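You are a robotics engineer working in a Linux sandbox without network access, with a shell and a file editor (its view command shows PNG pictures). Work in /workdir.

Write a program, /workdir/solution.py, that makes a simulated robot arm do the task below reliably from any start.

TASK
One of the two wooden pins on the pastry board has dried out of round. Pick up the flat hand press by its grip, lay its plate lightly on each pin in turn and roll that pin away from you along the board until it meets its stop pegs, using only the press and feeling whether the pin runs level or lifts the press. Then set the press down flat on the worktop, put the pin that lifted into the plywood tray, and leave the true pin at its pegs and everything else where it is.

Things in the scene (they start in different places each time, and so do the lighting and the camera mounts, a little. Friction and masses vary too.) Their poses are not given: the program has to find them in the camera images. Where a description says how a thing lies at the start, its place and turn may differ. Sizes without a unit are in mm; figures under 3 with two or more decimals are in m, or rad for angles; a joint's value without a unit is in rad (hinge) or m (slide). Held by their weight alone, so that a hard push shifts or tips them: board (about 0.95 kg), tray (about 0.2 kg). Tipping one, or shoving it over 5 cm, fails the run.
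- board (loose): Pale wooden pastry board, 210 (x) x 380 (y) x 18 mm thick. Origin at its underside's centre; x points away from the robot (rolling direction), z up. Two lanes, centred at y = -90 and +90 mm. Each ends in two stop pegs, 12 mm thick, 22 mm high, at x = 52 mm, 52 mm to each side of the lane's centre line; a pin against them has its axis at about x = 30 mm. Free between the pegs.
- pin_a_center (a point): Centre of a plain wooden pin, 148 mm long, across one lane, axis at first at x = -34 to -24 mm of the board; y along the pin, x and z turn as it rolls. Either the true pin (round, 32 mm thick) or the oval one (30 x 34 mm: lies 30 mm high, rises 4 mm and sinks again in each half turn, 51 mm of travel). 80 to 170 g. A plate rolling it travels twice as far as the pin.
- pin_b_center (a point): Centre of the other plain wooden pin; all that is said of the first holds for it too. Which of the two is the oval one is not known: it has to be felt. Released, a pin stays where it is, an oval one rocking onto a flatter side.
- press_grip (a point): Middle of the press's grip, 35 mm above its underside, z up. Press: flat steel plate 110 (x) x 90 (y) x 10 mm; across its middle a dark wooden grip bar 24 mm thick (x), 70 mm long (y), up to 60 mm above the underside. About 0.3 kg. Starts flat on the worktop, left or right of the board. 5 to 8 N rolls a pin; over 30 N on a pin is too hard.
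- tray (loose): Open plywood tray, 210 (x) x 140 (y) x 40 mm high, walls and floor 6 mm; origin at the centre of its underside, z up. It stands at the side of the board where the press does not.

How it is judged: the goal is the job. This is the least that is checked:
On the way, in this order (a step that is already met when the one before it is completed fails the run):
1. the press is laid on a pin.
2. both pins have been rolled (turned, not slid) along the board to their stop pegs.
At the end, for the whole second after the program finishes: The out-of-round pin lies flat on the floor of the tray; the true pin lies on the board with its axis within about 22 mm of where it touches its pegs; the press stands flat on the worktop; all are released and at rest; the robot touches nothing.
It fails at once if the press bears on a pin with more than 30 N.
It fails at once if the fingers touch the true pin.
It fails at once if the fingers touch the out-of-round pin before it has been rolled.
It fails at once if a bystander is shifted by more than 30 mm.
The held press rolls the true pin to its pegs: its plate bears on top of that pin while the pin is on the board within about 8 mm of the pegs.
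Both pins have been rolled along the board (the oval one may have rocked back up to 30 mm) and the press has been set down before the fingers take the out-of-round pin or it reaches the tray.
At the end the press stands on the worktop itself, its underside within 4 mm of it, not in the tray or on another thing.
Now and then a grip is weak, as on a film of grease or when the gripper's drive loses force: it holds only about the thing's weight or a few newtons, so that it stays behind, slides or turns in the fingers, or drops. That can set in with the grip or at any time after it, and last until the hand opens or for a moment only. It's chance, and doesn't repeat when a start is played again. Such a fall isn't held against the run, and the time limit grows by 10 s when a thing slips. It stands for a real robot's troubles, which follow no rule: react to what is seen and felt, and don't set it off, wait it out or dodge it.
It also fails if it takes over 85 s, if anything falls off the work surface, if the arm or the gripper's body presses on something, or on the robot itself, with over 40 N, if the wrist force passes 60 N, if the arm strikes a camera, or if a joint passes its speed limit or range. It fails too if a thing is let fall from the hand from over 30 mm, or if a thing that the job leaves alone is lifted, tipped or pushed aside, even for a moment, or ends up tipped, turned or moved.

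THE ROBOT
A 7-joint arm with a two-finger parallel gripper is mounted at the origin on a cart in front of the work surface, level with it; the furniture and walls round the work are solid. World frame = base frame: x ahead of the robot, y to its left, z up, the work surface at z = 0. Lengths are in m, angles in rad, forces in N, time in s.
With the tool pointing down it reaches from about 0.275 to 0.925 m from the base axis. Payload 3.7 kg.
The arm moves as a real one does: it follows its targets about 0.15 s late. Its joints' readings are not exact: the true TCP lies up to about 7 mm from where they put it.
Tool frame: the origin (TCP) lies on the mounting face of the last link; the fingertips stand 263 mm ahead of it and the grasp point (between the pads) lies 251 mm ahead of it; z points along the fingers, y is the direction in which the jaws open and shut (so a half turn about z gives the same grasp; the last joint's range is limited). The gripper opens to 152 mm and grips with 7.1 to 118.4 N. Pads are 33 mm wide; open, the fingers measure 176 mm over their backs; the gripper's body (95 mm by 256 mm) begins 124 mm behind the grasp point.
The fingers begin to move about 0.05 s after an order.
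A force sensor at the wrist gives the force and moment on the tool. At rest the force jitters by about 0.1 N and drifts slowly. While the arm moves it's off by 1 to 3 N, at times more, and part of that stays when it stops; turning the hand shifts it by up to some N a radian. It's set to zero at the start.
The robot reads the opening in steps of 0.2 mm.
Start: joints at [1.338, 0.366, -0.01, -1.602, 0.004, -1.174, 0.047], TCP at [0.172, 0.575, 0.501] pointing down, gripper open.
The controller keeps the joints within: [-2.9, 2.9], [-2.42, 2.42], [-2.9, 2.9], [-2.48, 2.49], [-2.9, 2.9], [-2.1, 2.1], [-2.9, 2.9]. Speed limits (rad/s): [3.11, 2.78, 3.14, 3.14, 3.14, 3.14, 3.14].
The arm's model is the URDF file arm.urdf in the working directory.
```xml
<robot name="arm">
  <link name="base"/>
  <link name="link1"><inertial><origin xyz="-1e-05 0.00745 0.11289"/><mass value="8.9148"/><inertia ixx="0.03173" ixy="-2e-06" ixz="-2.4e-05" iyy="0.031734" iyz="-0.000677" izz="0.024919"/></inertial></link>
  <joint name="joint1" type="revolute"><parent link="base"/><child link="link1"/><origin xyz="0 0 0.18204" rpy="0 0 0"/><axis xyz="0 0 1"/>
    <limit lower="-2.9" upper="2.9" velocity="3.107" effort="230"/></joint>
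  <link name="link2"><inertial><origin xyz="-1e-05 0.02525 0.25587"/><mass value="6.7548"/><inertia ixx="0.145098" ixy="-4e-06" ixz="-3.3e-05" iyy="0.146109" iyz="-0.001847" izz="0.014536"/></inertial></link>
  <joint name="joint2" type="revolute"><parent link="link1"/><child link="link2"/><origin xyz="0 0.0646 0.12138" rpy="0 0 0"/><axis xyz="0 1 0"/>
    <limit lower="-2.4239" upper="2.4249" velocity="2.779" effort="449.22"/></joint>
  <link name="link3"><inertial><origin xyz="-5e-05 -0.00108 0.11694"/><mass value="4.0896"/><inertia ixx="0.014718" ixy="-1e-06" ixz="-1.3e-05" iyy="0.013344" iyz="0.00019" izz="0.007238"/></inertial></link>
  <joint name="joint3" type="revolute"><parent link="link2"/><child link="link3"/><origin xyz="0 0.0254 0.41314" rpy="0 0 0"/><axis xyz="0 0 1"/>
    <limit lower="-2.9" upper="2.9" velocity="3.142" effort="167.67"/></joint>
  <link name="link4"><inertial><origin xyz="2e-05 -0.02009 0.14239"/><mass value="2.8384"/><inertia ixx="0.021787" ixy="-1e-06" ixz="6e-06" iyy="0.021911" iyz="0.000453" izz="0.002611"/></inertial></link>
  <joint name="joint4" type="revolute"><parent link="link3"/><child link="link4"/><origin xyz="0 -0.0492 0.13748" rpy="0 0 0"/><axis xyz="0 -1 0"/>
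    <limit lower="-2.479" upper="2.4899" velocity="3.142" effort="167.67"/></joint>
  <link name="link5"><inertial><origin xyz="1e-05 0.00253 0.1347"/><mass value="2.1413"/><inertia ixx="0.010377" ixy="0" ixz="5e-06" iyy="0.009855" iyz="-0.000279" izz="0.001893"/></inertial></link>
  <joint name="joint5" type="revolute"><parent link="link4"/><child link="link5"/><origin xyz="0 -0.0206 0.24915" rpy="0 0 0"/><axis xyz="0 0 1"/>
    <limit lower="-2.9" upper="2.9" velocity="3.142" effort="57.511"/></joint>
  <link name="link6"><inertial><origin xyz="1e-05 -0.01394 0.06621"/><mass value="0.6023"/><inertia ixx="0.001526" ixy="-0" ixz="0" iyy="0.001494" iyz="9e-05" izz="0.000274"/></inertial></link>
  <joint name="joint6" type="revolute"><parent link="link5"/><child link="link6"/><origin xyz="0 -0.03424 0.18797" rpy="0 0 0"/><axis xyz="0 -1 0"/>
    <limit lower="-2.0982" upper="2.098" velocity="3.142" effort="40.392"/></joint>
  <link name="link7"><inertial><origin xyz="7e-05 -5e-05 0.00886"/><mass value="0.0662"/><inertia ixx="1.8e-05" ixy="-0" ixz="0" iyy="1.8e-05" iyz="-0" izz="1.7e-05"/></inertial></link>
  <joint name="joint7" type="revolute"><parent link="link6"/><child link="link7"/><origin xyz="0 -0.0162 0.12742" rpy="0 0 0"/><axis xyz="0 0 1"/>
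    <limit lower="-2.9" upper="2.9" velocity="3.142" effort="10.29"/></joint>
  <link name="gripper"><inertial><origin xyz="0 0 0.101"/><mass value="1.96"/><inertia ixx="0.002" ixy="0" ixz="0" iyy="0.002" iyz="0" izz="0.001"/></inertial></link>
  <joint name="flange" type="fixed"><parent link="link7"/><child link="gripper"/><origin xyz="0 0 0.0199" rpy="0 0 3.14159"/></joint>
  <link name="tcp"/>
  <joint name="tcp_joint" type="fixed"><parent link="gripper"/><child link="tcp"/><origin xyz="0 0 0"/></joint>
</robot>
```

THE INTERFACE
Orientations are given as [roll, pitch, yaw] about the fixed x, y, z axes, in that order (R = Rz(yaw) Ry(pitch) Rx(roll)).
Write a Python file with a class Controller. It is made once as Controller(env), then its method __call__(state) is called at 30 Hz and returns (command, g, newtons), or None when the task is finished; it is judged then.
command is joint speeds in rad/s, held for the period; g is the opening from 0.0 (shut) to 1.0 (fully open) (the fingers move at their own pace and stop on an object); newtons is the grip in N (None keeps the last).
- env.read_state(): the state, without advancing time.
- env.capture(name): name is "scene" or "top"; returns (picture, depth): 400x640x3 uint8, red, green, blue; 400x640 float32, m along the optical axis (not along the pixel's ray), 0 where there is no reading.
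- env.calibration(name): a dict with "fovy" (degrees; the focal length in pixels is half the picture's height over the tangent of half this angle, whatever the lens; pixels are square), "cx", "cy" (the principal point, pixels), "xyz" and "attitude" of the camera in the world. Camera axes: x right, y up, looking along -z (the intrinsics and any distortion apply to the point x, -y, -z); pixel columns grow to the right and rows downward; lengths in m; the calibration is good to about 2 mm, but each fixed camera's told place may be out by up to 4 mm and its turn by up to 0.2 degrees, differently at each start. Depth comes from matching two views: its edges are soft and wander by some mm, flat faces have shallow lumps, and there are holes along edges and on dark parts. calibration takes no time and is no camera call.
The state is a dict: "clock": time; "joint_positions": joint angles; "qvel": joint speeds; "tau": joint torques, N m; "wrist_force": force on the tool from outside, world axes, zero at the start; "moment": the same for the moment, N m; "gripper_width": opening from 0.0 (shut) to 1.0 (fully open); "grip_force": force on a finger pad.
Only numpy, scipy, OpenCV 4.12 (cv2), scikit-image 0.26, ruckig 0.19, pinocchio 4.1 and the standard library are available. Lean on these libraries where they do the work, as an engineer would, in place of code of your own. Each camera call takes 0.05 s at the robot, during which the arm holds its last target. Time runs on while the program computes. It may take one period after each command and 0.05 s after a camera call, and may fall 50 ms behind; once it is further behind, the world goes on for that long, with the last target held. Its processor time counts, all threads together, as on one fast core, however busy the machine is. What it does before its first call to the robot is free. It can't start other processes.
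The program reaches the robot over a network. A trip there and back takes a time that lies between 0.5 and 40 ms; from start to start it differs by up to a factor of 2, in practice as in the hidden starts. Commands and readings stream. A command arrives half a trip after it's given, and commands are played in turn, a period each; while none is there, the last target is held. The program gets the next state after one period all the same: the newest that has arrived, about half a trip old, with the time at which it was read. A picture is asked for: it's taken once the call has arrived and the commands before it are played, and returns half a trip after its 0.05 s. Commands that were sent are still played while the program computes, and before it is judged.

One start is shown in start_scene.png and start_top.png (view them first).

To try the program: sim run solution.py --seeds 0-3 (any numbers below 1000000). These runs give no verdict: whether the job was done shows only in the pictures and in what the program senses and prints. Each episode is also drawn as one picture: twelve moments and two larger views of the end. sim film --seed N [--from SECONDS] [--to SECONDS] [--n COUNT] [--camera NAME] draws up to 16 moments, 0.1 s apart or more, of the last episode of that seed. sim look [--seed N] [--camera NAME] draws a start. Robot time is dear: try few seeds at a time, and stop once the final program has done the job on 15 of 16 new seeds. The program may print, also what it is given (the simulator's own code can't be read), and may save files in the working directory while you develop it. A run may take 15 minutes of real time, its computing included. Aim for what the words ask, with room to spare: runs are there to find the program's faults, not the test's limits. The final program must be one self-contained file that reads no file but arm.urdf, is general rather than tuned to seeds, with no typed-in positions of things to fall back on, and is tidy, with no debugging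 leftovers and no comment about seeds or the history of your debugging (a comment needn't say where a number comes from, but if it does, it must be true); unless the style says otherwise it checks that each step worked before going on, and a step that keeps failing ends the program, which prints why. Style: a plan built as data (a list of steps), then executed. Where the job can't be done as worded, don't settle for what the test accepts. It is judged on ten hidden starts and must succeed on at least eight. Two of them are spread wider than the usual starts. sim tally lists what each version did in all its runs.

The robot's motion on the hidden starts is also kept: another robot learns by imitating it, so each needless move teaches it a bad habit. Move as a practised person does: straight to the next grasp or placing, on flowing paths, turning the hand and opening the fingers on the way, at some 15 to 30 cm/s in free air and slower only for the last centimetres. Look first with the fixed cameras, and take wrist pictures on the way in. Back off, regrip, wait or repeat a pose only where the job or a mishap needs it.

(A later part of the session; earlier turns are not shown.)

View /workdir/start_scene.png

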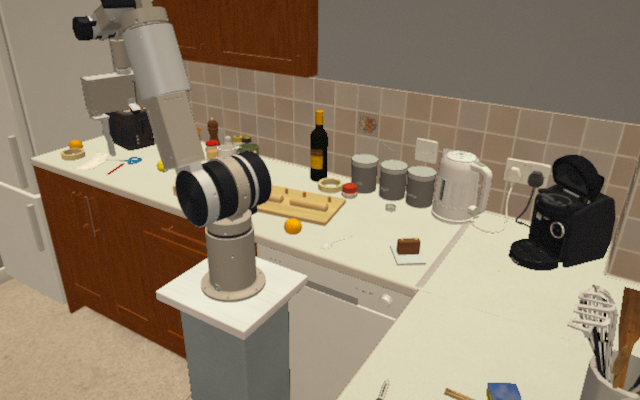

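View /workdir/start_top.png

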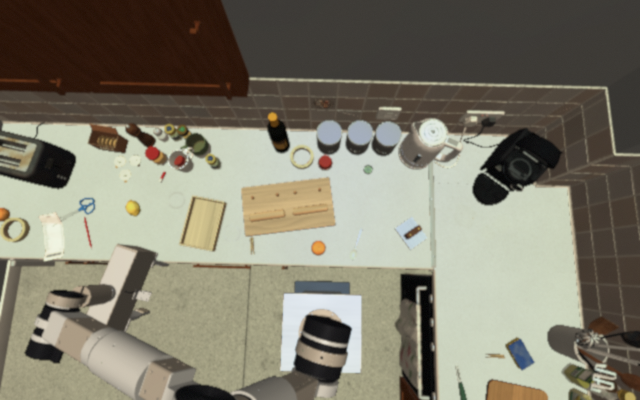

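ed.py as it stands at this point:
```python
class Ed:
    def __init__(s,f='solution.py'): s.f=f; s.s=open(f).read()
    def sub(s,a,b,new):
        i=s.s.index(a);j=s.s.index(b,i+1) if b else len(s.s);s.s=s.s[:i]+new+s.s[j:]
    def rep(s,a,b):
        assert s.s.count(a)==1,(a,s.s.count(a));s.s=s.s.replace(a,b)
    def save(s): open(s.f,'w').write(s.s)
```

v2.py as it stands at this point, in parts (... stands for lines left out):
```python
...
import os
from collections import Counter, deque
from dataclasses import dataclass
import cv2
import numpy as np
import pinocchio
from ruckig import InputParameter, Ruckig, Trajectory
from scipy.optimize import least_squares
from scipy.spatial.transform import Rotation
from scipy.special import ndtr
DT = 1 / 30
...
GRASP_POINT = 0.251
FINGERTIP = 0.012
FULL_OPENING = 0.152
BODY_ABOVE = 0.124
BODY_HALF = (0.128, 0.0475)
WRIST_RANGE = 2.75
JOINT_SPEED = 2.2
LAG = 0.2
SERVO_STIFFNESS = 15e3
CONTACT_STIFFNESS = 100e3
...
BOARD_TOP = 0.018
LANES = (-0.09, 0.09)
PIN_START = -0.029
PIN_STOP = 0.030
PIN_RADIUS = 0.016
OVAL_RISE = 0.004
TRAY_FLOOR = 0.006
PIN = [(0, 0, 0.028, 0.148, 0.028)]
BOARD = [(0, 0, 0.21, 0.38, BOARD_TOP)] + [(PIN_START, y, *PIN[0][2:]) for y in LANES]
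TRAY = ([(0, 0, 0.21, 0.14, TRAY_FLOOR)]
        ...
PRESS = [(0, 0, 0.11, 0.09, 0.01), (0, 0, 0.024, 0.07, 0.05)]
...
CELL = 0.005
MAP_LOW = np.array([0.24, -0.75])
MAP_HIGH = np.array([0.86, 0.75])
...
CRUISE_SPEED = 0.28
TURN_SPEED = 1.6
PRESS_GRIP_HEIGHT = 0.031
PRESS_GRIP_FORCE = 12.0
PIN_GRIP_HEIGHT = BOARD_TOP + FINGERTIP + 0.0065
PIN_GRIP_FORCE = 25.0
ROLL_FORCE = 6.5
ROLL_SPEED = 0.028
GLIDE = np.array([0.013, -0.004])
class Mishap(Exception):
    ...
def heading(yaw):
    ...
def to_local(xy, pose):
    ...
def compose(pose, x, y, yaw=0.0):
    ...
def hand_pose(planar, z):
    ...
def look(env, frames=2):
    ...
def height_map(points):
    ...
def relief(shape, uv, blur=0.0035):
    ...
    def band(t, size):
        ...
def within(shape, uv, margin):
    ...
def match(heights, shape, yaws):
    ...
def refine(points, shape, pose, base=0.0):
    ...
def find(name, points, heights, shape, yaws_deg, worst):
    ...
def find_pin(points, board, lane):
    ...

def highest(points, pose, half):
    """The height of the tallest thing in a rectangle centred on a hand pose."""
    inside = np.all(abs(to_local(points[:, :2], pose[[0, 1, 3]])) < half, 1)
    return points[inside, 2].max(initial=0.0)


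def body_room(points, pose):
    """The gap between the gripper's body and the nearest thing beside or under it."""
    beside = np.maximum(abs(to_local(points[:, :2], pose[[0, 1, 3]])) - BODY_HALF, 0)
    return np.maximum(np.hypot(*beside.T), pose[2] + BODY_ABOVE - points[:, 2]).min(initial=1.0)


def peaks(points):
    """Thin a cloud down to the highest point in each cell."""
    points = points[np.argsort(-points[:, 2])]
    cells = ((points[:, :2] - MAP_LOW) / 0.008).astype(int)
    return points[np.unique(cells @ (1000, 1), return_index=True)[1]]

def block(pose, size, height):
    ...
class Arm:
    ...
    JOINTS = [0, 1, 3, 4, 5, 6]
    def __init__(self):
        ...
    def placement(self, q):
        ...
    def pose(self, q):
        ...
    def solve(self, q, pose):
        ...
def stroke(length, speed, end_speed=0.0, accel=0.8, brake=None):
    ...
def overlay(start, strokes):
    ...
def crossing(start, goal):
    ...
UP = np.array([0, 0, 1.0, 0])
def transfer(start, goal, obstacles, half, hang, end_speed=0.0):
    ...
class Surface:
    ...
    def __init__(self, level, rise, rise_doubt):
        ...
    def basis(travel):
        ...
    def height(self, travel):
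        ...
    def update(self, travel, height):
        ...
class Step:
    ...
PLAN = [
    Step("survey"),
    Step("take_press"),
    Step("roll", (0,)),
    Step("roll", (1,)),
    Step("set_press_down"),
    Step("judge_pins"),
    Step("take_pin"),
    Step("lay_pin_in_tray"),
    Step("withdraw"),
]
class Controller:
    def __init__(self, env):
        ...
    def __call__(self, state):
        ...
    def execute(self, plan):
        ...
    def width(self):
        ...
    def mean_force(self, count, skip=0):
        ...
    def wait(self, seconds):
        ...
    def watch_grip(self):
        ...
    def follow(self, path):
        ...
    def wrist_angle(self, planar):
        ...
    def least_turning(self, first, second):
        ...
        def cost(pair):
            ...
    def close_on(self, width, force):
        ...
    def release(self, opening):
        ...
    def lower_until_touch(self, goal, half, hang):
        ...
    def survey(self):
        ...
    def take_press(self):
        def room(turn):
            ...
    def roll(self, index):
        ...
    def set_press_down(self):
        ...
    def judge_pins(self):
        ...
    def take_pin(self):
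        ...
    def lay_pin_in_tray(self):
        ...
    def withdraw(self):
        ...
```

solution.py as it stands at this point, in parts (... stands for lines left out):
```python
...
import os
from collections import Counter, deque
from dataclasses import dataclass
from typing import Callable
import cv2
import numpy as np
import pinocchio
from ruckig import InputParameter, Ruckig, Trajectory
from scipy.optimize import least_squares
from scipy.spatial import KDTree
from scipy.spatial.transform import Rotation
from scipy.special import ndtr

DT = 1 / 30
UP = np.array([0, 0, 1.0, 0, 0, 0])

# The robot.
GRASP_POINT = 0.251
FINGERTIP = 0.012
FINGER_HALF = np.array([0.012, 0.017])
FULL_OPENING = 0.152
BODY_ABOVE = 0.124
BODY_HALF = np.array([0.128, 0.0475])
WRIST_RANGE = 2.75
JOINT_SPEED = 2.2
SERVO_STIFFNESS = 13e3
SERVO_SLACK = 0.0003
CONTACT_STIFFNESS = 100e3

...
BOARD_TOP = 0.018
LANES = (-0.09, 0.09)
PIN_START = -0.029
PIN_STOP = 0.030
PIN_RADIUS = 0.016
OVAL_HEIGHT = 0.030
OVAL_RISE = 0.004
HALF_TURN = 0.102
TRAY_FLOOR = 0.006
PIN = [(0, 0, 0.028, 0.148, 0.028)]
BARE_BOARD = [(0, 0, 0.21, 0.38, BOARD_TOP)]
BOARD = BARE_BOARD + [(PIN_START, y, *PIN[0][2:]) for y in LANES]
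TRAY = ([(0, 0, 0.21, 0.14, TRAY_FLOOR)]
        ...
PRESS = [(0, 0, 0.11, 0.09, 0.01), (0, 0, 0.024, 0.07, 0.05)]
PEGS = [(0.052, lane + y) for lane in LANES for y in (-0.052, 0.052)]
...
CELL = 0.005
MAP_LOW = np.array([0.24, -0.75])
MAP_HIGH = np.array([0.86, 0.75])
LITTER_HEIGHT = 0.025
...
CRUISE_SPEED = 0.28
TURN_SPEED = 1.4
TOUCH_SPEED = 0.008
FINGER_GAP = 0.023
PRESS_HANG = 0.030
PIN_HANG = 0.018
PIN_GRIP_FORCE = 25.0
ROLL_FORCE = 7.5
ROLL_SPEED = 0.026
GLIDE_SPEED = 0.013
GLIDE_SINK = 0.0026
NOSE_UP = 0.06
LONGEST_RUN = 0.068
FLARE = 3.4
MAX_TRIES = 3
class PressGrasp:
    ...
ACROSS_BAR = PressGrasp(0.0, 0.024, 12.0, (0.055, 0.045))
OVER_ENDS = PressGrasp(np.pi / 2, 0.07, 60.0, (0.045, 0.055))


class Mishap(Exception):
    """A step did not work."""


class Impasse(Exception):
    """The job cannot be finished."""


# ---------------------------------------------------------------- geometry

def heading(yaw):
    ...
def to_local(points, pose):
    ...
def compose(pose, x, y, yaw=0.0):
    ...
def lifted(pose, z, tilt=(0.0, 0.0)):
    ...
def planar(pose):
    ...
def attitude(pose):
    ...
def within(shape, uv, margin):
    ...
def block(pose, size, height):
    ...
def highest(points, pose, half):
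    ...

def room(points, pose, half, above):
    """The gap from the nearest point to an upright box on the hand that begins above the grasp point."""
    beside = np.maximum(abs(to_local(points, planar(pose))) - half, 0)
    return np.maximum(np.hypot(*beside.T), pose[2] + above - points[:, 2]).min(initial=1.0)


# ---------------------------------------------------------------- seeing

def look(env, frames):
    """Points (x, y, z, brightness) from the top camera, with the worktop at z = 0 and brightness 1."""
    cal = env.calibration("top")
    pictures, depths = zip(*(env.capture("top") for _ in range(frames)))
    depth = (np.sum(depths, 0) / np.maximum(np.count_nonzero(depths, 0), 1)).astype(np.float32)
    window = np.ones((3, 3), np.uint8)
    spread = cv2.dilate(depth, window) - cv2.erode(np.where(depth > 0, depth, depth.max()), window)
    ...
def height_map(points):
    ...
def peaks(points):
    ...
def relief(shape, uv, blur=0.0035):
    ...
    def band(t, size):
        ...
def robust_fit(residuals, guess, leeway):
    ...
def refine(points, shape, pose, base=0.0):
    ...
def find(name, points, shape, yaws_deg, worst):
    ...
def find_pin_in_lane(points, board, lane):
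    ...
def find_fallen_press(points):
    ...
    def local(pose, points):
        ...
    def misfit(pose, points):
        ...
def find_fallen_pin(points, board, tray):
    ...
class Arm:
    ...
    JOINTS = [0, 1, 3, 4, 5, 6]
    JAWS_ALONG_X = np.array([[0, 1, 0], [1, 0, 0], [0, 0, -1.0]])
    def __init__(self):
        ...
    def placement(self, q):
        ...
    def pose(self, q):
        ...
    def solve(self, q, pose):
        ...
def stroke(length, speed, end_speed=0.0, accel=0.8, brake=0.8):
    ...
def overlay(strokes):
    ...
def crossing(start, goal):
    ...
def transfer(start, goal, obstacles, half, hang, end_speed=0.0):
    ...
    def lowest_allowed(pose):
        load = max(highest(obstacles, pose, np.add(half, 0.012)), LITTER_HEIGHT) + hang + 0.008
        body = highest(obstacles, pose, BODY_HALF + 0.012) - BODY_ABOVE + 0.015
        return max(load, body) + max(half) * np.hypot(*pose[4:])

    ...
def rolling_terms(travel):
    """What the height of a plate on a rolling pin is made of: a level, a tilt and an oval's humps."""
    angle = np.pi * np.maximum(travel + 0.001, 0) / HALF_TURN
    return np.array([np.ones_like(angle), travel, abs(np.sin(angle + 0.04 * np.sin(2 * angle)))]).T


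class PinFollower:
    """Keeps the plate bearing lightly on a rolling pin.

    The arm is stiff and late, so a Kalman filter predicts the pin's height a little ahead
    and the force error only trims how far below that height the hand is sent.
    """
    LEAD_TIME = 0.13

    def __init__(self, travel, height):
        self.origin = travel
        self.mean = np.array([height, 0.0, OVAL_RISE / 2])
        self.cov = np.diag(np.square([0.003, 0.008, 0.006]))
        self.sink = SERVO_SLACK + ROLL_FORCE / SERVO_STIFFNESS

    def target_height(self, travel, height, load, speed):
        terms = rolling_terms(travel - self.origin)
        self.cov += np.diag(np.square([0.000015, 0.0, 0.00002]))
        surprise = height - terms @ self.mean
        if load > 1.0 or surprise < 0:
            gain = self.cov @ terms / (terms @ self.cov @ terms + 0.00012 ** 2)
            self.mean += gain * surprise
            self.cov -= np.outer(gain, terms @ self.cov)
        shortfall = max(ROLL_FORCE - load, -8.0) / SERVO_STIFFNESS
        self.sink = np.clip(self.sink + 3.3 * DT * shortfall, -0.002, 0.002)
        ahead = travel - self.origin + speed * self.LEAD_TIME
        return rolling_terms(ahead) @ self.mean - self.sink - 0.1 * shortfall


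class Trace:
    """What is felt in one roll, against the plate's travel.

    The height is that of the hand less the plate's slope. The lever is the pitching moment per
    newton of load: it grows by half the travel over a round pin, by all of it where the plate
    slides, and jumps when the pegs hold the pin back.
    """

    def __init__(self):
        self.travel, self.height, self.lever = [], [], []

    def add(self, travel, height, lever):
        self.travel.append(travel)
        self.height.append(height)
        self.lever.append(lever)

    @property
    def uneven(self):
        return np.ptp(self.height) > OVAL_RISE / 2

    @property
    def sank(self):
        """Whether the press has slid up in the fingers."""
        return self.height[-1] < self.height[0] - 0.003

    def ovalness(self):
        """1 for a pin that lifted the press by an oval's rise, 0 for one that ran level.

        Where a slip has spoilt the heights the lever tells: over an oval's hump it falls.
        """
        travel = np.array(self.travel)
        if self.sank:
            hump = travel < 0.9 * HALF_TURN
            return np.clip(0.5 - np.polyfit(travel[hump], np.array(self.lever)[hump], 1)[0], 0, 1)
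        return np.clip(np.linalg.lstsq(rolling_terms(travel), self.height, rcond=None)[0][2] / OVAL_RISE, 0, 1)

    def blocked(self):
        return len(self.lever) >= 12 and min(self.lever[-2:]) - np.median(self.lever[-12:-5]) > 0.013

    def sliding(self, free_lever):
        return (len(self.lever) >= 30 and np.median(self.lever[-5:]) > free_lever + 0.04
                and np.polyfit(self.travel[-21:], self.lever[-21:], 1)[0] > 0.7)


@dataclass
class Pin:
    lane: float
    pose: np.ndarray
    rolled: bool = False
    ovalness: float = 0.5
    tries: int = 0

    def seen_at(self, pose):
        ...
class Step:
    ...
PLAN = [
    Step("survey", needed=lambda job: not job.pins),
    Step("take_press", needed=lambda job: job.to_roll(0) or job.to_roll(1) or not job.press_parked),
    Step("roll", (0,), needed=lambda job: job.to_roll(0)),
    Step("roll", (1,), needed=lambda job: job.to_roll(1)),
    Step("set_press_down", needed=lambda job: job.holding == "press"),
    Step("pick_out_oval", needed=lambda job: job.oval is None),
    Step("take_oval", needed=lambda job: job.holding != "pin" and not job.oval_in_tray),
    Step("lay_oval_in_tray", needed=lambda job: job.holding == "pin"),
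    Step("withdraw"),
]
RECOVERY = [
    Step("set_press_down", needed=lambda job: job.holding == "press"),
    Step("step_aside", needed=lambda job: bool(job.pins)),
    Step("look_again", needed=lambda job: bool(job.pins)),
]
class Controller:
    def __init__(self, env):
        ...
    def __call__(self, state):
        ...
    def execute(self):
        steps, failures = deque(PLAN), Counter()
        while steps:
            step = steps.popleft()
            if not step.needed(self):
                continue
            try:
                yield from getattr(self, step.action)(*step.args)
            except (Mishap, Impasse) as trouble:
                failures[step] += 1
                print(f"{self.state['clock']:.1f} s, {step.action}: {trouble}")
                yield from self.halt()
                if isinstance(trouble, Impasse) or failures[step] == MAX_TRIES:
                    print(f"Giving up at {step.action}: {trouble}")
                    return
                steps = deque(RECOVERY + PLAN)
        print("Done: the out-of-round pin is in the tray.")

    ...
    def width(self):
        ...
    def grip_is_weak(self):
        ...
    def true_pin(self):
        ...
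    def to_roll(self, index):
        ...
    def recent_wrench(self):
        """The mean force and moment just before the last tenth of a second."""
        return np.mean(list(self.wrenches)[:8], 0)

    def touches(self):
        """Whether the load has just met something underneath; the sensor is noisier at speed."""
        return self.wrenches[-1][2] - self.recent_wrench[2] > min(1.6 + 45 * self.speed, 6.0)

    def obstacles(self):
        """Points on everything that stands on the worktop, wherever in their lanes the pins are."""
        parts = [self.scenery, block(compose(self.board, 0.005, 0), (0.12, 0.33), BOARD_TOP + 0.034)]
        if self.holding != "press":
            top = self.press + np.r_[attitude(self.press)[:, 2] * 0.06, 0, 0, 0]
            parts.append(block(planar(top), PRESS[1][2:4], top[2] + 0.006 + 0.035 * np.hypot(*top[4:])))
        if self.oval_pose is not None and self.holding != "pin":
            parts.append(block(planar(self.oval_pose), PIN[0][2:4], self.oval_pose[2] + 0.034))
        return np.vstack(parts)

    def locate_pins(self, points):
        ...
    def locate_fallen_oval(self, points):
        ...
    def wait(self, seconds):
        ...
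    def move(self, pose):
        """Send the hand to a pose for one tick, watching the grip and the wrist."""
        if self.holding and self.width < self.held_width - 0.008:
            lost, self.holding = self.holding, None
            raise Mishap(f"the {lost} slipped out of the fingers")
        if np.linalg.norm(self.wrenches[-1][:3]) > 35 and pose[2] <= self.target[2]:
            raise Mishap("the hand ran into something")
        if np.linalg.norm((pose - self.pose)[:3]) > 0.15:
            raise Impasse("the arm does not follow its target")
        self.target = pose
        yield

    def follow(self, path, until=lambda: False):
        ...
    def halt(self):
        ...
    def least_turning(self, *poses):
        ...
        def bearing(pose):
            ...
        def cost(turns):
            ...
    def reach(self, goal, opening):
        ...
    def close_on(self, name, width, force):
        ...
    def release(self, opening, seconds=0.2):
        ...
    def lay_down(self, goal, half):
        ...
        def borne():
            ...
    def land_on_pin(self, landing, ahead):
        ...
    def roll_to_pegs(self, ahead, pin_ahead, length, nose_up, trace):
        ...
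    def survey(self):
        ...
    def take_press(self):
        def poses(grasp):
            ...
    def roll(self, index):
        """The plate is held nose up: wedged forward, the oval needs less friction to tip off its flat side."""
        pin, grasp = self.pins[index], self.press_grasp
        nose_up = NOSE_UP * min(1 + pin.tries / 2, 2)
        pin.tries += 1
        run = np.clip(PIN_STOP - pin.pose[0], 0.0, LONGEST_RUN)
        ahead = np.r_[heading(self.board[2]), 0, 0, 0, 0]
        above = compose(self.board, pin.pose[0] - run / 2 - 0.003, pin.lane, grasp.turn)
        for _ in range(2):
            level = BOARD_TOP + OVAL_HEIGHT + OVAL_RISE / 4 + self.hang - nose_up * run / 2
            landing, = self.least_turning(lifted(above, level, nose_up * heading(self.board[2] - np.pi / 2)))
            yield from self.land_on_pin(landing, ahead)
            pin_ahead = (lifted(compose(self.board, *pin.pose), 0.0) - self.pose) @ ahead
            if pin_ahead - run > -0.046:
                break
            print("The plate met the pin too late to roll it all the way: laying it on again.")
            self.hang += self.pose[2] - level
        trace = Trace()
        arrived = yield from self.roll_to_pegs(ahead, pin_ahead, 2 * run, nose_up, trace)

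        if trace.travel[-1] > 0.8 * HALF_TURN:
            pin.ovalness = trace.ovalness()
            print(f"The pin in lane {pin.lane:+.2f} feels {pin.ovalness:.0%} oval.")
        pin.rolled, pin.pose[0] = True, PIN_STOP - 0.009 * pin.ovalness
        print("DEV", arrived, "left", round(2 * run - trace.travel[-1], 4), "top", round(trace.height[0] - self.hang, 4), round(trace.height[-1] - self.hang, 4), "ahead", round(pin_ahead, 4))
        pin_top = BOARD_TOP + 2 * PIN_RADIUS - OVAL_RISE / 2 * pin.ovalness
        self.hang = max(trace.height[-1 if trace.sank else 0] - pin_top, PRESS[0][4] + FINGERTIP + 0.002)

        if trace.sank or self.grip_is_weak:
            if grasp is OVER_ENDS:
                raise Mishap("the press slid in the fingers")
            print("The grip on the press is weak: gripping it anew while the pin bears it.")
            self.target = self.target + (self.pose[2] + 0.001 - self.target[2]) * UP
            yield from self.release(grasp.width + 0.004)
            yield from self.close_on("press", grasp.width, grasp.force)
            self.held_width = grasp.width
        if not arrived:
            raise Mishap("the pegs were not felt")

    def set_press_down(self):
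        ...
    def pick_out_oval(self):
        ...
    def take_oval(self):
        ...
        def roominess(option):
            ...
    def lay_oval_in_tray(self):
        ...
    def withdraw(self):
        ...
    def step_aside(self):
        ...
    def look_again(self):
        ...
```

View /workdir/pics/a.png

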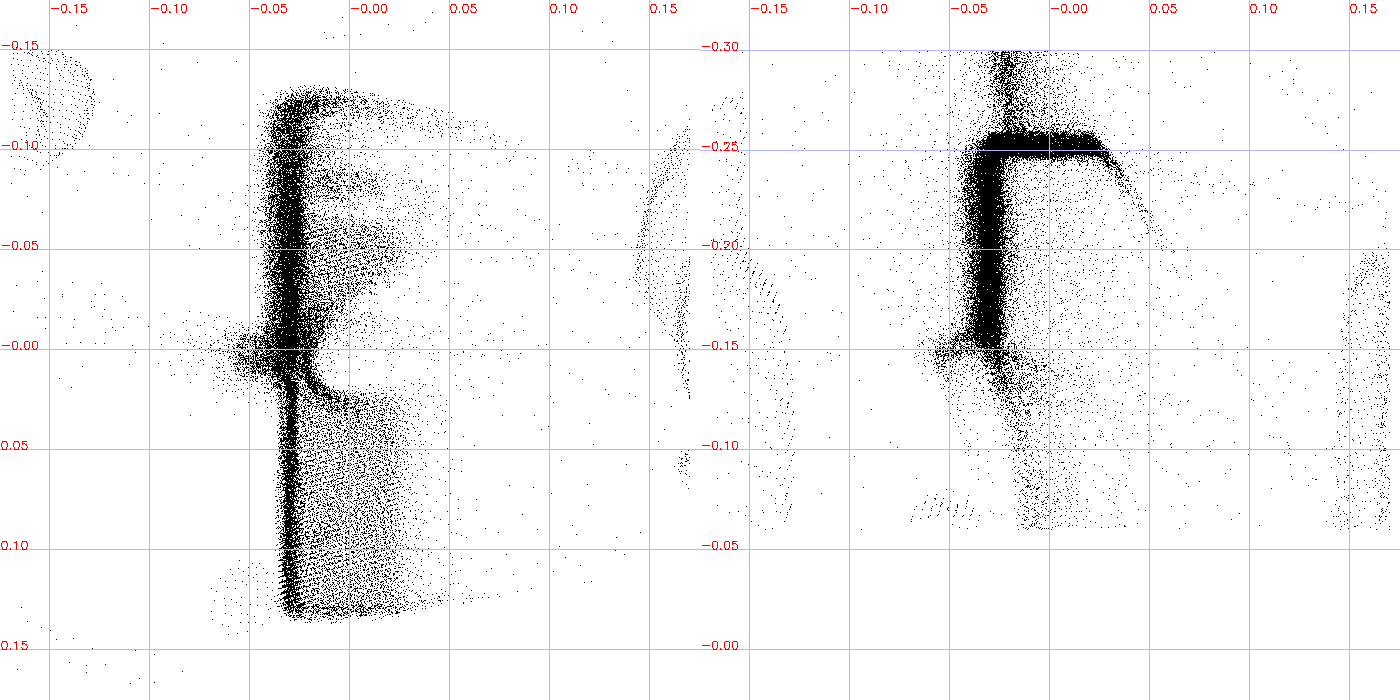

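```bash
cd /workdir; python3 - <<'E'
from ed import Ed
import re
e=Ed()
e.rep('# The robot.\n','# The robot. The gripper\'s body is a long housing with a small block standing out from its side.\n')
e.rep('BODY_HALF = np.array([0.128, 0.0475])','BODY_HALVES = np.array([(0.128, 0.034), (0.02, 0.066)])')
e.rep('''        body = highest(obstacles, pose, BODY_HALF + 0.012) - BODY_ABOVE + 0.015''','''        body = max(highest(obstacles, pose, part + 0.015) for part in BODY_HALVES) - BODY_ABOVE + 0.015''')
e.rep('''

# ---------------------------------------------------------------- seeing''','''

def body_room(points, pose):
    return min(room(points, pose, half, BODY_ABOVE) for half in BODY_HALVES)


# ---------------------------------------------------------------- seeing''')
e.s=re.sub(r'room\((self\.clutter|beside), pose, BODY_HALF, BODY_ABOVE\)',r'body_room(\1, pose)',e.s)
e.s=re.sub(r'        print\("DEV".*\n','',e.s)
e.rep('''        nose_up = NOSE_UP * min(1 + pin.tries / 2, 2)
        pin.tries += 1
''','''        nose_up = NOSE_UP * (1.5 if pin.tried else 1.0)
''')
e.rep('        trace = Trace()\n','        trace, pin.tried = Trace(), True\n')
e.rep('    tries: int = 0\n','    tried: bool = False\n')
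e.rep('''            lost, self.holding = self.holding, None
''','''            lost, self.holding = self.holding, None
            if lost == "press" and self.stands_under_hand(self.press):
                self.press[:2] = self.pose[:2]
                raise StayedBehind("the press stayed behind")
''')
e.rep('''class Impasse''','''class StayedBehind(Mishap):
    """The fingers slid off a thing that still stands where it did, so there is no need to look."""


class Impasse''')
e.rep('steps = deque(RECOVERY + PLAN)','steps = deque(PLAN if isinstance(trouble, StayedBehind) else RECOVERY + PLAN)')
e.rep('''    def obstacles(self):''','''    def stands_under_hand(self, pose):
        """Whether the rising hand is still over a thing that stood flat on the worktop."""
        return (np.hypot(*(pose[:2] - self.pose[:2])) < 0.014 and self.target[2] > self.pose[2]
                and pose[2] < 0.004 and not pose[4:].any())

    def obstacles(self):''')
e.save()
E
cat solution.py; awk 'length>120{print FILENAME": "FNR}' solution.py
```

```text
"""Roll two pins with a hand press, feel which one is out of round and put that one in the tray.

The job is the list PLAN. After a mishap the robot steps aside, looks again and goes through the
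list once more, skipping what is done.

A planar pose is (x, y, yaw). A hand pose is (x, y, z, yaw, tilt x, tilt y): the grasp point, the
heading of the jaws and a rotation vector that leans the hand away from pointing straight down.
"""
import os
from collections import Counter, deque
from dataclasses import dataclass
from typing import Callable

import cv2
import numpy as np
import pinocchio
from ruckig import InputParameter, Ruckig, Trajectory
from scipy.optimize import least_squares
from scipy.spatial import KDTree
from scipy.spatial.transform import Rotation
from scipy.special import ndtr

DT = 1 / 30
UP = np.array([0, 0, 1.0, 0, 0, 0])

# The robot. The gripper's body is a long housing with a small block standing out from its side.
GRASP_POINT = 0.251
FINGERTIP = 0.012
FINGER_HALF = np.array([0.012, 0.017])
FULL_OPENING = 0.152
BODY_ABOVE = 0.124
BODY_HALVES = np.array([(0.128, 0.034), (0.02, 0.066)])
WRIST_RANGE = 2.75
JOINT_SPEED = 2.2
SERVO_STIFFNESS = 13e3
SERVO_SLACK = 0.0003
CONTACT_STIFFNESS = 100e3

# The things. A shape is a list of boxes (x, y, size x, size y, added height), outline first.
BOARD_TOP = 0.018
LANES = (-0.09, 0.09)
PIN_START = -0.029
PIN_STOP = 0.030
PIN_RADIUS = 0.016
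OVAL_HEIGHT = 0.030
OVAL_RISE = 0.004
HALF_TURN = 0.102
TRAY_FLOOR = 0.006
PIN = [(0, 0, 0.028, 0.148, 0.028)]
BARE_BOARD = [(0, 0, 0.21, 0.38, BOARD_TOP)]
BOARD = BARE_BOARD + [(PIN_START, y, *PIN[0][2:]) for y in LANES]
TRAY = ([(0, 0, 0.21, 0.14, TRAY_FLOOR)]
        + [(x, 0, 0.006, 0.14, 0.034) for x in (-0.102, 0.102)]
        + [(0, y, 0.198, 0.006, 0.034) for y in (-0.067, 0.067)])
PRESS = [(0, 0, 0.11, 0.09, 0.01), (0, 0, 0.024, 0.07, 0.05)]
PEGS = [(0.052, lane + y) for lane in LANES for y in (-0.052, 0.052)]

# The part of the worktop that is searched, and how high a thing may be that the depth camera misses.
CELL = 0.005
MAP_LOW = np.array([0.24, -0.75])
MAP_HIGH = np.array([0.86, 0.75])
LITTER_HEIGHT = 0.025

# Handling.
CRUISE_SPEED = 0.28
TURN_SPEED = 1.4
TOUCH_SPEED = 0.008
FINGER_GAP = 0.023
PRESS_HANG = 0.030
PIN_HANG = 0.018
PIN_GRIP_FORCE = 25.0
ROLL_FORCE = 7.5
ROLL_SPEED = 0.026
GLIDE_SPEED = 0.013
GLIDE_SINK = 0.0026
NOSE_UP = 0.06
LONGEST_RUN = 0.068
FLARE = 3.4
MAX_TRIES = 3


@dataclass(frozen=True)
class PressGrasp:
    turn: float
    width: float
    force: float
    plate_half: tuple


# Across the bar a light grip is enough, and it yields if the plate is pressed hard.
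# Over the bar's ends only friction keeps the plate level, but the gripper's body lies the other way.
ACROSS_BAR = PressGrasp(0.0, 0.024, 12.0, (0.055, 0.045))
OVER_ENDS = PressGrasp(np.pi / 2, 0.07, 60.0, (0.045, 0.055))


class Mishap(Exception):
    """A step did not work."""


class StayedBehind(Mishap):
    """The fingers slid off a thing that still stands where it did, so there is no need to look."""


class Impasse(Exception):
    """The job cannot be finished."""


# ---------------------------------------------------------------- geometry

def heading(yaw):
    return np.array([np.cos(yaw), np.sin(yaw)])


def to_local(points, pose):
    """The x and y of world points in the frame of a planar pose."""
    c, s = heading(pose[2])
    return (points[..., :2] - pose[:2]) @ np.array([[c, -s], [s, c]])


def compose(pose, x, y, yaw=0.0):
    """The world pose of a planar pose that is given in the frame of another."""
    c, s = heading(pose[2])
    return pose + (c * x - s * y, s * x + c * y, yaw)


def lifted(pose, z, tilt=(0.0, 0.0)):
    return np.array([pose[0], pose[1], z, pose[2], *tilt])


def planar(pose):
    return pose[[0, 1, 3]]


def attitude(pose):
    return pinocchio.exp3(np.r_[pose[4:], 0]) @ pinocchio.exp3(np.array([0, 0, pose[3]]))


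def within(shape, uv, margin):
    return np.all(abs(uv) < np.array(shape[0][2:4]) / 2 + margin, -1)


def block(pose, size, height):
    """Points that cover the top of a block."""
    xs, ys = (np.linspace(-side / 2, side / 2, int(side / 0.02) + 2) for side in size)
    return np.array([(*compose(pose, x, y)[:2], height) for x in xs for y in ys])


def highest(points, pose, half):
    """The height of the tallest thing in a rectangle centred on a hand pose."""
    return points[np.all(abs(to_local(points, planar(pose))) < half, 1), 2].max(initial=0.0)


def room(points, pose, half, above):
    """The gap from the nearest point to an upright box on the hand that begins above the grasp point."""
    beside = np.maximum(abs(to_local(points, planar(pose))) - half, 0)
    return np.maximum(np.hypot(*beside.T), pose[2] + above - points[:, 2]).min(initial=1.0)


def body_room(points, pose):
    return min(room(points, pose, half, BODY_ABOVE) for half in BODY_HALVES)


# ---------------------------------------------------------------- seeing

def look(env, frames):
    """Points (x, y, z, brightness) from the top camera, with the worktop at z = 0 and brightness 1."""
    cal = env.calibration("top")
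    pictures, depths = zip(*(env.capture("top") for _ in range(frames)))
    depth = (np.sum(depths, 0) / np.maximum(np.count_nonzero(depths, 0), 1)).astype(np.float32)
    window = np.ones((3, 3), np.uint8)
    spread = cv2.dilate(depth, window) - cv2.erode(np.where(depth > 0, depth, depth.max()), window)
    v, u = np.nonzero((depth > 0) & (spread < 0.08))
    focal = depth.shape[0] / 2 / np.tan(np.radians(cal["fovy"]) / 2)
    rays = np.c_[(u - cal["cx"]) / focal, (cal["cy"] - v) / focal, -np.ones(len(u))]
    rays = rays @ Rotation.from_euler("xyz", cal["attitude"]).as_matrix().T * depth[v, u, None]
    eye = np.asarray(cal["xyz"])
    points = eye + rays
    keep = np.all((points > (*MAP_LOW, -0.03)) & (points < (*MAP_HIGH, 0.36)), 1)
    z, basis = points[keep, 2], np.c_[points[keep, :2], np.ones(keep.sum())]
    plane = np.array([0, 0, np.median(z[z < 0.025])])
    for tolerance in (0.008, 0.005, 0.005):
        flat = np.flatnonzero(abs(z - basis @ plane) < tolerance)[::5]
        plane = np.linalg.lstsq(basis[flat], z[flat], rcond=None)[0]
    brightness = pictures[0][v[keep], u[keep]].mean(1)
    return np.c_[eye + rays[keep] * (eye[2] / (eye[2] - basis @ plane))[:, None],
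                 brightness / np.median(brightness[flat])]


def height_map(points):
    shape = np.round((MAP_HIGH - MAP_LOW) / CELL).astype(int)
    cells = np.ravel_multi_index(((points[:, :2] - MAP_LOW) / CELL).astype(int).T, shape, mode="clip")
    total, count = (
        cv2.GaussianBlur(np.bincount(cells, w, shape.prod()).reshape(shape).astype(np.float32), (0, 0), 0.6)
        for w in (np.minimum(points[:, 2], 0.08), None))
    return total / (count + 1e-4)


def peaks(points):
    """Thin a cloud down to the highest point in each small cell."""
    points = points[np.argsort(-points[:, 2]), :3]
    cells = ((points[:, :2] - MAP_LOW) / 0.008).astype(int)
    return points[np.unique(cells @ (1000, 1), return_index=True)[1]]


def relief(shape, uv, blur=0.0035):
    """The height of a shape at local points, with edges as soft as the depth camera's."""
    def band(t, size):
        return ndtr((t + size / 2) / blur) - ndtr((t - size / 2) / blur)
    return sum(dz * band(uv[..., 0] - x, sx) * band(uv[..., 1] - y, sy) for x, y, sx, sy, dz in shape)


def robust_fit(residuals, guess, leeway):
    """Least squares that shrugs off stray points and stays within leeway of the guess."""
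    leeway = np.array(leeway)
    return guess + leeway * least_squares(lambda step: residuals(guess + leeway * step), np.zeros(len(guess)),
                                          bounds=(-1, 1), method="dogbox", loss="soft_l1", f_scale=0.004, ftol=1e-4).x


def refine(points, shape, pose, base=0.0):
    """Fit the planar pose of a shape that stands at height base to the points round it."""
    near = points[within(shape, to_local(points, pose), 0.015) & (points[:, 2] < 0.09)]
    if len(near) < 30:
        return pose
    return robust_fit(lambda p: base + relief(shape, to_local(near, p)) - near[:, 2], pose, (0.04, 0.04, 0.4))


def find(name, points, shape, yaws_deg, worst):
    """The planar pose at which a shape best explains the heights; it may leave the share worst unexplained."""
    n = int(np.hypot(*shape[0][2:4]) / 2 / CELL) + 4
    grid = np.stack(np.mgrid[-n:n + 1, -n:n + 1], -1) * CELL
    heights = np.pad(height_map(points), n)
    best = None
    for yaw in np.radians(yaws_deg):
        uv = to_local(grid, np.array([0, 0, yaw]))
        mask = within(shape, uv, 0.012).astype(np.float32)
        template = relief(shape, uv, 0.005).astype(np.float32) * mask
        cost = cv2.matchTemplate(heights, template, cv2.TM_SQDIFF, mask=mask) / (template ** 2).sum()
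        cell = np.unravel_index(cost.argmin(), cost.shape)
        if cost[cell] < worst:
            worst, best = cost[cell], np.r_[MAP_LOW + (np.array(cell) + 0.5) * CELL, yaw]
    if best is None:
        raise Mishap(f"the {name} is not to be seen")
    return refine(points, shape, best)


def find_pin_in_lane(points, board, lane):
    """The planar pose of a lane's pin in the board's frame, or None if too little of it is in view."""
    local = np.c_[to_local(points, board), points[:, 2]]
    top = local[np.all(abs(local - (0, lane, BOARD_TOP + 0.031)) < (0.105, 0.08, 0.008), 1)]
    if len(top) < 50:
        return None
    return refine(local, PIN, np.array([np.median(top[:, 0]), lane, 0.0]), BOARD_TOP)


def find_fallen_press(points):
    """The pose, in the form of a hand pose, of the underside of a press that may lean on something."""
    dark = points[(points[:, 3] < 0.5) & (points[:, 2] > 0.042) & (points[:, 2] < 0.14), :3]
    bar = dark[max(KDTree(dark).query_ball_point(dark, 0.042), key=len, default=[])]
    if len(bar) < 25:
        raise Mishap("the press is not to be seen")
    centre = bar.mean(0)
    across = np.linalg.svd(bar[:, :2] - centre[:2], full_matrices=False)[2][1]
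    pose = np.array([*centre[:2], centre[2] - 0.055, np.arctan2(across[1], across[0]), 0, 0])

    def local(pose, points):
        return (points[:, :3] - pose[:3]) @ attitude(pose)

    def misfit(pose, points):
        uvw = local(pose, points)
        return uvw[:, 2] - relief(PRESS, uvw[:, :2])

    for margin in (-0.016, -0.008, -0.005, -0.005):
        uvw = local(pose, points)
        near = points[within(PRESS, uvw[:, :2], margin) & (uvw[:, 2] < 0.08)]
        pose = robust_fit(lambda p: misfit(p, near), pose, (0.02, 0.02, 0.02, 0.4, 0.4, 0.4))
    # The bar's soft edges skew the tilt, so that is taken from the plate alone.
    uvw = local(pose, near)
    plate = near[(abs(uvw[:, 0]) > 0.022) & (abs(uvw[:, 2] - 0.01) < 0.012) & (near[:, 3] > 0.45)]
    if len(plate) < 60 or np.median(abs(misfit(pose, near))) > 0.006 or np.hypot(*pose[4:]) > 0.6:
        raise Mishap("the press does not lie so that it can be taken")
    slope_x, slope_y, top = np.linalg.lstsq(np.c_[plate[:, :2] - pose[:2], np.ones(len(plate))], plate[:, 2], rcond=None)[0]
    tilt = np.arctan([slope_y, -slope_x]) * (np.hypot(slope_x, slope_y) > 0.07)
    bar_top = pose[:3] + 0.055 * attitude(pose)[:, 2]
    pose = lifted(planar(pose), max(top - 0.01, 0.0), tilt)
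    pose[:2] = (bar_top - 0.055 * attitude(pose)[:, 2])[:2]
    return pose


def find_fallen_pin(points, board, tray):
    """The pose, in the form of a hand pose, of the underside of a pin that may lean on something."""
    flat = points.copy()
    flat[:, 2] -= relief(BARE_BOARD, to_local(points, board)) + relief(TRAY, to_local(points, tray), 0.005)
    flat[:, 2] = np.clip(flat[:, 2], 0, 0.03)
    pose = find("pin", flat, PIN, range(-90, 90, 10), 0.6)
    uv = to_local(points, pose)
    ridge = np.all(abs(uv) < (0.007, 0.06), 1)
    if ridge.sum() < 20:
        raise Mishap("too little of a pin is to be seen")
    slope, top = np.polyfit(uv[ridge, 1], points[ridge, 2], 1)
    tilt = np.arctan(slope) * (abs(slope) > 0.08)
    return lifted(pose, max(top - OVAL_HEIGHT, 0.0), tilt * heading(pose[2]))


# ---------------------------------------------------------------- moving

class Arm:
    """Kinematics of the grasp point, with the third joint left alone."""
    JOINTS = [0, 1, 3, 4, 5, 6]
    JAWS_ALONG_X = np.array([[0, 1, 0], [1, 0, 0], [0, 0, -1.0]])

    def __init__(self):
        beside = os.path.join(os.path.dirname(globals().get("__file__", "")), "arm.urdf")
        self.model = pinocchio.buildModelFromUrdf(beside if os.path.exists(beside) else "arm.urdf")
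        tcp = self.model.frames[self.model.getFrameId("tcp")]
        placement = tcp.placement * pinocchio.SE3(np.eye(3), np.array([0, 0, GRASP_POINT]))
        self.frame = self.model.addFrame(
            pinocchio.Frame("grasp", tcp.parentJoint, placement, pinocchio.FrameType.OP_FRAME))
        self.data = self.model.createData()

    def placement(self, q):
        pinocchio.framesForwardKinematics(self.model, self.data, q)
        return self.data.oMf[self.frame].copy()

    def pose(self, q):
        """The hand pose at these joint angles, without its tilt."""
        placement = self.placement(q)
        return np.r_[placement.translation, np.arctan2(placement.rotation[1, 1], placement.rotation[0, 1]), 0, 0]

    def solve(self, q, pose):
        """Joint angles near q for a hand pose."""
        rotation = attitude(pose) @ self.JAWS_ALONG_X
        q = q.copy()
        for _ in range(2):
            now = self.placement(q)
            error = np.r_[pose[:3] - now.translation, pinocchio.log3(rotation @ now.rotation.T)]
            jacobian = pinocchio.computeFrameJacobian(
                self.model, self.data, q, self.frame, pinocchio.LOCAL_WORLD_ALIGNED)
            q[self.JOINTS] += np.linalg.solve(jacobian[:, self.JOINTS], error)
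        return np.clip(q, self.model.lowerPositionLimit + 0.02, self.model.upperPositionLimit - 0.02)


def stroke(length, speed, end_speed=0.0, accel=0.8, brake=0.8):
    """The share of a jerk-limited move from rest that is done at each tick."""
    if length < 1e-5:
        return np.ones(1)
    move = InputParameter(1)
    move.target_position, move.target_velocity = [length], [end_speed]
    move.max_velocity, move.max_jerk = [speed], [5 * accel]
    move.max_acceleration, move.min_acceleration = [accel], [-brake]
    trajectory = Trajectory(1)
    Ruckig(1).calculate(move, trajectory)
    times = np.arange(trajectory.duration, 0, -DT)[::-1]
    return np.array([trajectory.at_time(t)[0][0] for t in times]) / length


def overlay(strokes):
    """Add up strokes, each (first tick, displacement at each tick), into one flowing move."""
    ticks = np.arange(max(first + len(offsets) for first, offsets in strokes))
    return sum(offsets[np.clip(ticks - first, 0, len(offsets) - 1)] * (ticks >= first)[:, None]
               for first, offsets in strokes)


def crossing(start, goal):
    """Level displacements from start to goal, bowed where the straight way is too near the base."""
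< truncated lines 365-684 >
...ay(index) - 3) * np.pi for index in np.ndindex(*[7] * len(poses))), key=cost)
        return [pose + (0, 0, 0, turn, 0, 0) for pose, turn in zip(poses, turns)]

    def reach(self, goal, opening):
        """Bring the empty hand to a grasp, setting the fingers once they are clear of the last thing."""
        half = FINGER_HALF + (max(opening, min(self.opening, 0.12)) / 2, 0)
        path = transfer(self.target, goal, self.obstacles(), half, FINGERTIP)
        clear = min(np.argmax(path[:, 2]), len(path) // 2)
        yield from self.follow(path[:clear])
        self.opening = opening
        yield from self.follow(path[clear:])

    def close_on(self, name, width, force):
        """Shut the fingers on a thing and check its width and that the grip has force."""
        for _ in range(MAX_TRIES):
            self.opening, self.grip = 0.0, force
            widths = deque(maxlen=3)
            for tick in range(45):
                yield
                widths.append(self.width)
                if tick > 4 and np.ptp(widths) < 0.0005:
                    break
            if abs(self.width - width) > 0.007:
                yield from self.release(width + 0.03)
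                raise Mishap(f"the fingers did not close on the {name}")
            if not self.grip_is_weak:
                self.holding, self.held_width = name, self.width
                return
            yield from self.release(width + 0.01)
        raise Mishap(f"the grip on the {name} stays weak")

    def release(self, opening, seconds=0.2):
        self.opening, self.holding = opening, None
        yield from self.wait(seconds)

    def lay_down(self, goal, half):
        """Carry the load to goal and lower it until it is borne; returns how far above goal that was."""
        path = transfer(self.target, goal + 0.003 * UP, self.obstacles(), half, self.hang, TOUCH_SPEED)
        last = path[-1] - np.outer(np.arange(1, 0.014 / (TOUCH_SPEED * DT)), TOUCH_SPEED * DT * UP)

        def borne():
            return np.linalg.norm((self.pose - goal)[:3]) < 0.028 and self.motion[2] < 0 and self.touches()

        if not (yield from self.follow(np.vstack([path, last]), borne)):
            raise Mishap("nothing was felt underneath")
        self.target = self.target + max(self.pose[2] - 0.0005 - self.target[2], 0) * UP
        return self.pose[2] - goal[2]

    def land_on_pin(self, landing, ahead):
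        """Lay the plate on a pin while it already moves ahead.

        A joint that reverses sticks for a moment and jolts the force. So the plate comes in on a
        slope, lowering its nose as it sinks, and every joint turns as it will in the roll.
        """
        glide = GLIDE_SPEED * ahead - GLIDE_SINK * UP
        slope = 0.028 * ahead - 0.022 * UP
        entry = landing - 0.75 * glide - slope
        flare = FLARE * np.r_[0, 0, 0, 0, landing[1], -landing[0]] / np.hypot(*landing[:2])
        path = transfer(self.target, entry + 0.007 * flare, self.obstacles(), self.press_grasp.plate_half, self.hang)
        swoop = np.outer(stroke(np.linalg.norm(slope), 0.08, np.linalg.norm(glide), 0.3, 0.08), slope)
        first = max(len(path) - 12, 0)
        path = overlay([(0, path), (first, swoop)])
        path = np.vstack([path, path[-1] + np.outer(np.arange(1, 3.6 / DT), glide * DT)])
        path[first:] += np.outer(np.clip(path[first:, 2] - landing[2], -0.003, 0.007) - 0.007, flare)
        yield from self.follow(path[:first + 12])
        if not (yield from self.follow(path[first + 12:], self.touches)):
            raise Mishap("the plate did not meet the pin")

    def roll_to_pegs(self, ahead, pin_ahead, length, nose_up, trace):
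        """Roll the pin that is pin_ahead of the plate's middle to its pegs; returns whether it got there.

        The pegs are felt as a jump in the drag. An oval's drag also jumps where its second hump
        begins, which can hide them, so it has also arrived once it is rolled well past the length.
        """
        unloaded, touched = self.recent_wrench, self.pose
        pitch_axis = np.cross((0, 0, 1), ahead[:3])
        speed, airborne, follower = GLIDE_SPEED + 0.002, 0, None
        while True:
            wrench = self.wrenches[-1] - unloaded
            load, travel = wrench[2], (self.pose - touched) @ ahead
            wedge = nose_up * (pin_ahead - travel / 2)
            height = self.pose[2] + load / CONTACT_STIFFNESS + wedge
            if load > 1.0 or follower is None:
                if follower is None or airborne > 3:
                    follower = PinFollower(travel, height)
                airborne = 0
                trace.add(travel, height, wrench[3:] @ pitch_axis / max(load, 1.0))
            else:
                airborne += 1

            left = length - travel
            over_hump = trace.uneven and trace.travel[-1] > HALF_TURN * 0.6
            if left < 0.014 and (not over_hump or travel > HALF_TURN + 0.009) and trace.blocked():
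                return True
            if left < -0.01:
                return over_hump
            if airborne > (45 if over_hump else 6) or load > 24 or height < trace.height[0] - 0.016:
                raise Mishap("the plate does not ride on the pin")
            if left > 0.03 and trace.sliding(travel / 2 - pin_ahead):
                raise Mishap("the plate slides over the pin")

            slow_for = HALF_TURN - travel if over_hump else left - 0.005
            speed = min(speed + 0.015 * DT, ROLL_SPEED, max(0.016, 0.008 + 1.2 * slow_for))
            pose = self.target + speed * DT * ahead
            if airborne > 3:
                pose[2] -= GLIDE_SINK * DT
            else:
                wanted = follower.target_height(travel, height, load, speed) - wedge
                pose[2] = max(wanted, pose[2] - 0.005 * DT)
            yield from self.move(pose)

    # ------------------------------------------------------------ steps

    def survey(self):
        points = look(self.env, 2)
        points = points[(np.hypot(*(points[:, :2] - self.pose[:2]).T) > 0.18) | (points[:, 2] < self.pose[2] - 0.05)]
        self.board = find("board", points, BOARD, range(-42, 43, 6), 0.12)
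        self.tray = find("tray", points, TRAY, range(-90, 90, 8), 0.5)
        press = find("press", points, PRESS, range(-90, 90, 15), 0.2)
        self.press = lifted(press, 0.0)
        self.scenery = peaks(points[(points[:, 2] > 0.014) & ~within(PRESS, to_local(points, press), 0.008)])
        self.clutter = self.scenery[~within(BOARD, to_local(self.scenery, self.board), 0.012)
                                    & ~within(TRAY, to_local(self.scenery, self.tray), 0.012)]
        lanes = sorted(LANES, key=lambda lane: np.hypot(*(compose(self.board, 0, lane) - press)[:2]))
        pins = [Pin(lane, find_pin_in_lane(points, self.board, lane)) for lane in lanes]
        if any(pin.pose is None for pin in pins):
            raise Mishap("a pin is not to be seen")
        self.pins = pins
        yield from ()

    def take_press(self):
        def poses(grasp):
            grip = self.press + np.r_[attitude(self.press)[:, 2] * PRESS_HANG, grasp.turn, 0, 0]
            ends = [compose(self.board, 0.075, lane, grasp.turn) for lane in LANES]
            return [grip] + [lifted(end, BOARD_TOP + OVAL_HEIGHT + PRESS_HANG) for end in ends]

        grasp = max((ACROSS_BAR, OVER_ENDS), key=lambda grasp: min(
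            0.02, *(body_room(self.clutter, pose) for pose in poses(grasp))))
        grip, _ = self.least_turning(*poses(grasp)[:2])
        if self.parking is None:
            self.parking = planar(grip)
        self.press_parked = False
        yield from self.reach(grip, grasp.width + 2 * FINGER_GAP)
        yield from self.close_on("press", grasp.width, grasp.force)
        self.press_grasp, self.hang = grasp, PRESS_HANG + self.pose[2] - grip[2]

    def roll(self, index):
        """The plate is held nose up: wedged forward, the oval needs less friction to tip off its flat side."""
        pin, grasp = self.pins[index], self.press_grasp
        nose_up = NOSE_UP * (1.5 if pin.tried else 1.0)
        run = np.clip(PIN_STOP - pin.pose[0], 0.0, LONGEST_RUN)
        ahead = np.r_[heading(self.board[2]), 0, 0, 0, 0]
        above = compose(self.board, pin.pose[0] - run / 2 - 0.003, pin.lane, grasp.turn)
        for _ in range(2):
            level = BOARD_TOP + OVAL_HEIGHT + OVAL_RISE / 4 + self.hang - nose_up * run / 2
            landing, = self.least_turning(lifted(above, level, nose_up * heading(self.board[2] - np.pi / 2)))
            yield from self.land_on_pin(landing, ahead)
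            pin_ahead = (lifted(compose(self.board, *pin.pose), 0.0) - self.pose) @ ahead
            if pin_ahead - run > -0.046:
                break
            print("The plate met the pin too late to roll it all the way: laying it on again.")
            self.hang += self.pose[2] - level
        trace, pin.tried = Trace(), True
        arrived = yield from self.roll_to_pegs(ahead, pin_ahead, 2 * run, nose_up, trace)

        if trace.travel[-1] > 0.8 * HALF_TURN:
            pin.ovalness = trace.ovalness()
            print(f"The pin in lane {pin.lane:+.2f} feels {pin.ovalness:.0%} oval.")
        pin.rolled, pin.pose[0] = True, PIN_STOP - 0.009 * pin.ovalness
        pin_top = BOARD_TOP + 2 * PIN_RADIUS - OVAL_RISE / 2 * pin.ovalness
        self.hang = max(trace.height[-1 if trace.sank else 0] - pin_top, PRESS[0][4] + FINGERTIP + 0.002)

        if trace.sank or self.grip_is_weak:
            if grasp is OVER_ENDS:
                raise Mishap("the press slid in the fingers")
            print("The grip on the press is weak: gripping it anew while the pin bears it.")
            self.target = self.target + (self.pose[2] + 0.001 - self.target[2]) * UP
            yield from self.release(grasp.width + 0.004)
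            yield from self.close_on("press", grasp.width, grasp.force)
            self.held_width = grasp.width
        if not arrived:
            raise Mishap("the pegs were not felt")

    def set_press_down(self):
        grasp = self.press_grasp
        goal, = self.least_turning(lifted(self.parking, self.hang))
        self.grip = ACROSS_BAR.force
        early = yield from self.lay_down(goal, grasp.plate_half)
        yield from self.release(grasp.width + 2 * FINGER_GAP, 0.1)
        self.press = lifted(compose(self.parking, 0, 0, -grasp.turn), 0.0)
        if early > 0.01:
            raise Mishap("the press met something above the worktop")
        self.press_parked = True

    def pick_out_oval(self):
        self.locate_pins(look(self.env, 1))
        if not all(pin.rolled for pin in self.pins):
            raise Mishap("a pin lies short of its pegs")
        true, oval = sorted(self.pins, key=lambda pin: pin.ovalness)
        if oval.ovalness - true.ovalness < 0.25:
            raise Impasse("the two pins felt alike")
        self.oval = oval
        self.oval_pose = lifted(compose(self.board, *oval.pose), BOARD_TOP)
        yield from ()

    def take_oval(self):
        beside = np.vstack([self.clutter, block(self.board, BOARD[0][2:4], BOARD_TOP),
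                            block(compose(self.board, *self.true_pin.pose), (0.032, 0.148), BOARD_TOP + 0.032),
                            *(block(compose(self.board, *peg), (0.012, 0.012), BOARD_TOP + 0.022) for peg in PEGS),
                            *(block(compose(self.tray, *wall[:2]), wall[2:4], 0.04) for wall in TRAY[1:])])

        def roominess(option):
            pose, opening = option
            return min(0.015, body_room(beside, pose),
                       3 * room(beside, pose, FINGER_HALF + (opening / 2, 0), -FINGERTIP))

        axes = attitude(self.oval_pose)
        grip, opening = max(((self.oval_pose + np.r_[axes @ (0, along, PIN_HANG), 0, 0, 0], 0.034 + 2 * gap)
                             for gap in (FINGER_GAP, 0.012) for along in (0, -0.02, 0.02, -0.04, 0.04)), key=roominess)
        # A little short of the pin, so that closing draws it off the pegs and does not shove the board.
        grip[:2] -= 0.003 * heading(self.board[2])
        grip, _ = self.least_turning(grip, lifted(compose(self.tray, 0, 0, np.pi / 2), 0.0))
        self.off_centre = to_local(self.oval_pose, planar(grip))[1]
        yield from self.reach(grip, opening)
        yield from self.close_on("pin", 0.033, PIN_GRIP_FORCE)
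        self.hang = PIN_HANG + self.pose[2] - grip[2]

    def lay_oval_in_tray(self):
        middle, = self.least_turning(lifted(compose(self.tray, 0, 0, np.pi / 2), TRAY_FLOOR + self.hang))
        goals = [lifted(compose(planar(middle), x, y - self.off_centre), middle[2])
                 for x in (0, -0.012, 0.012) for y in (0, -0.01, 0.01)]
        goal = max(goals, key=lambda pose: min(0.02, body_room(self.clutter, pose)))
        early = yield from self.lay_down(goal, (0.03, 0.076 + abs(self.off_centre)))
        yield from self.release(0.056)
        self.oval_pose = lifted(planar(goal), TRAY_FLOOR)
        if early > 0.008:
            raise Mishap("the pin met something above the tray's floor")
        self.oval_in_tray = True

    def withdraw(self):
        lift = max(0.11 - self.target[2], 0.0)
        yield from self.follow(self.target + np.outer(stroke(lift, 0.2), lift * UP))
        yield from self.wait(0.2)
        if not self.true_pin.rolled:
            raise Mishap("the true pin has been knocked off its pegs")

    def step_aside(self):
        """Swing out of the top camera's view of the board and of the place of the mishap."""
        bearing = np.arctan2(self.target[1], self.target[0])
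        aside = np.copysign(min(max(abs(bearing), 0.1) + 0.85, 1.5), bearing)
        goal = np.array([*0.45 * heading(aside), 0.2, self.target[3] + aside - bearing, 0, 0])
        below = block(planar(self.target), (0.1, 0.1), 0.11)
        half, hang = ((0.08, 0.08), self.hang) if self.holding else ((0.07, 0.02), FINGERTIP)
        yield from self.follow(transfer(self.target, goal, np.vstack([self.obstacles(), below]), half, hang))

    def look_again(self):
        yield from self.wait(0.2)
        points = look(self.env, 2)
        points = points[points[:, 2] < 0.14]
        self.tray = refine(points, TRAY, self.tray)
        tall = KDTree(self.clutter[self.clutter[:, 2] > 0.02, :2])
        points = points[np.isinf(tall.query(points[:, :2], distance_upper_bound=0.012)[0])]
        if not self.press_parked:
            self.press = find_fallen_press(points)
            self.press_parked = (np.hypot(*(self.press[:2] - self.parking[:2])) < 0.03
                                 and self.press[2] < 0.004 and not self.press[4:].any())
        points = points[~within(PRESS, to_local(points, planar(self.press)), 0.008)]
        self.board = refine(points[points[:, 2] < BOARD_TOP + 0.01], BARE_BOARD, self.board)
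        if self.oval is None:
            self.locate_pins(points)
        elif self.holding is None:
            self.locate_fallen_oval(points)
solution.py: 281
```

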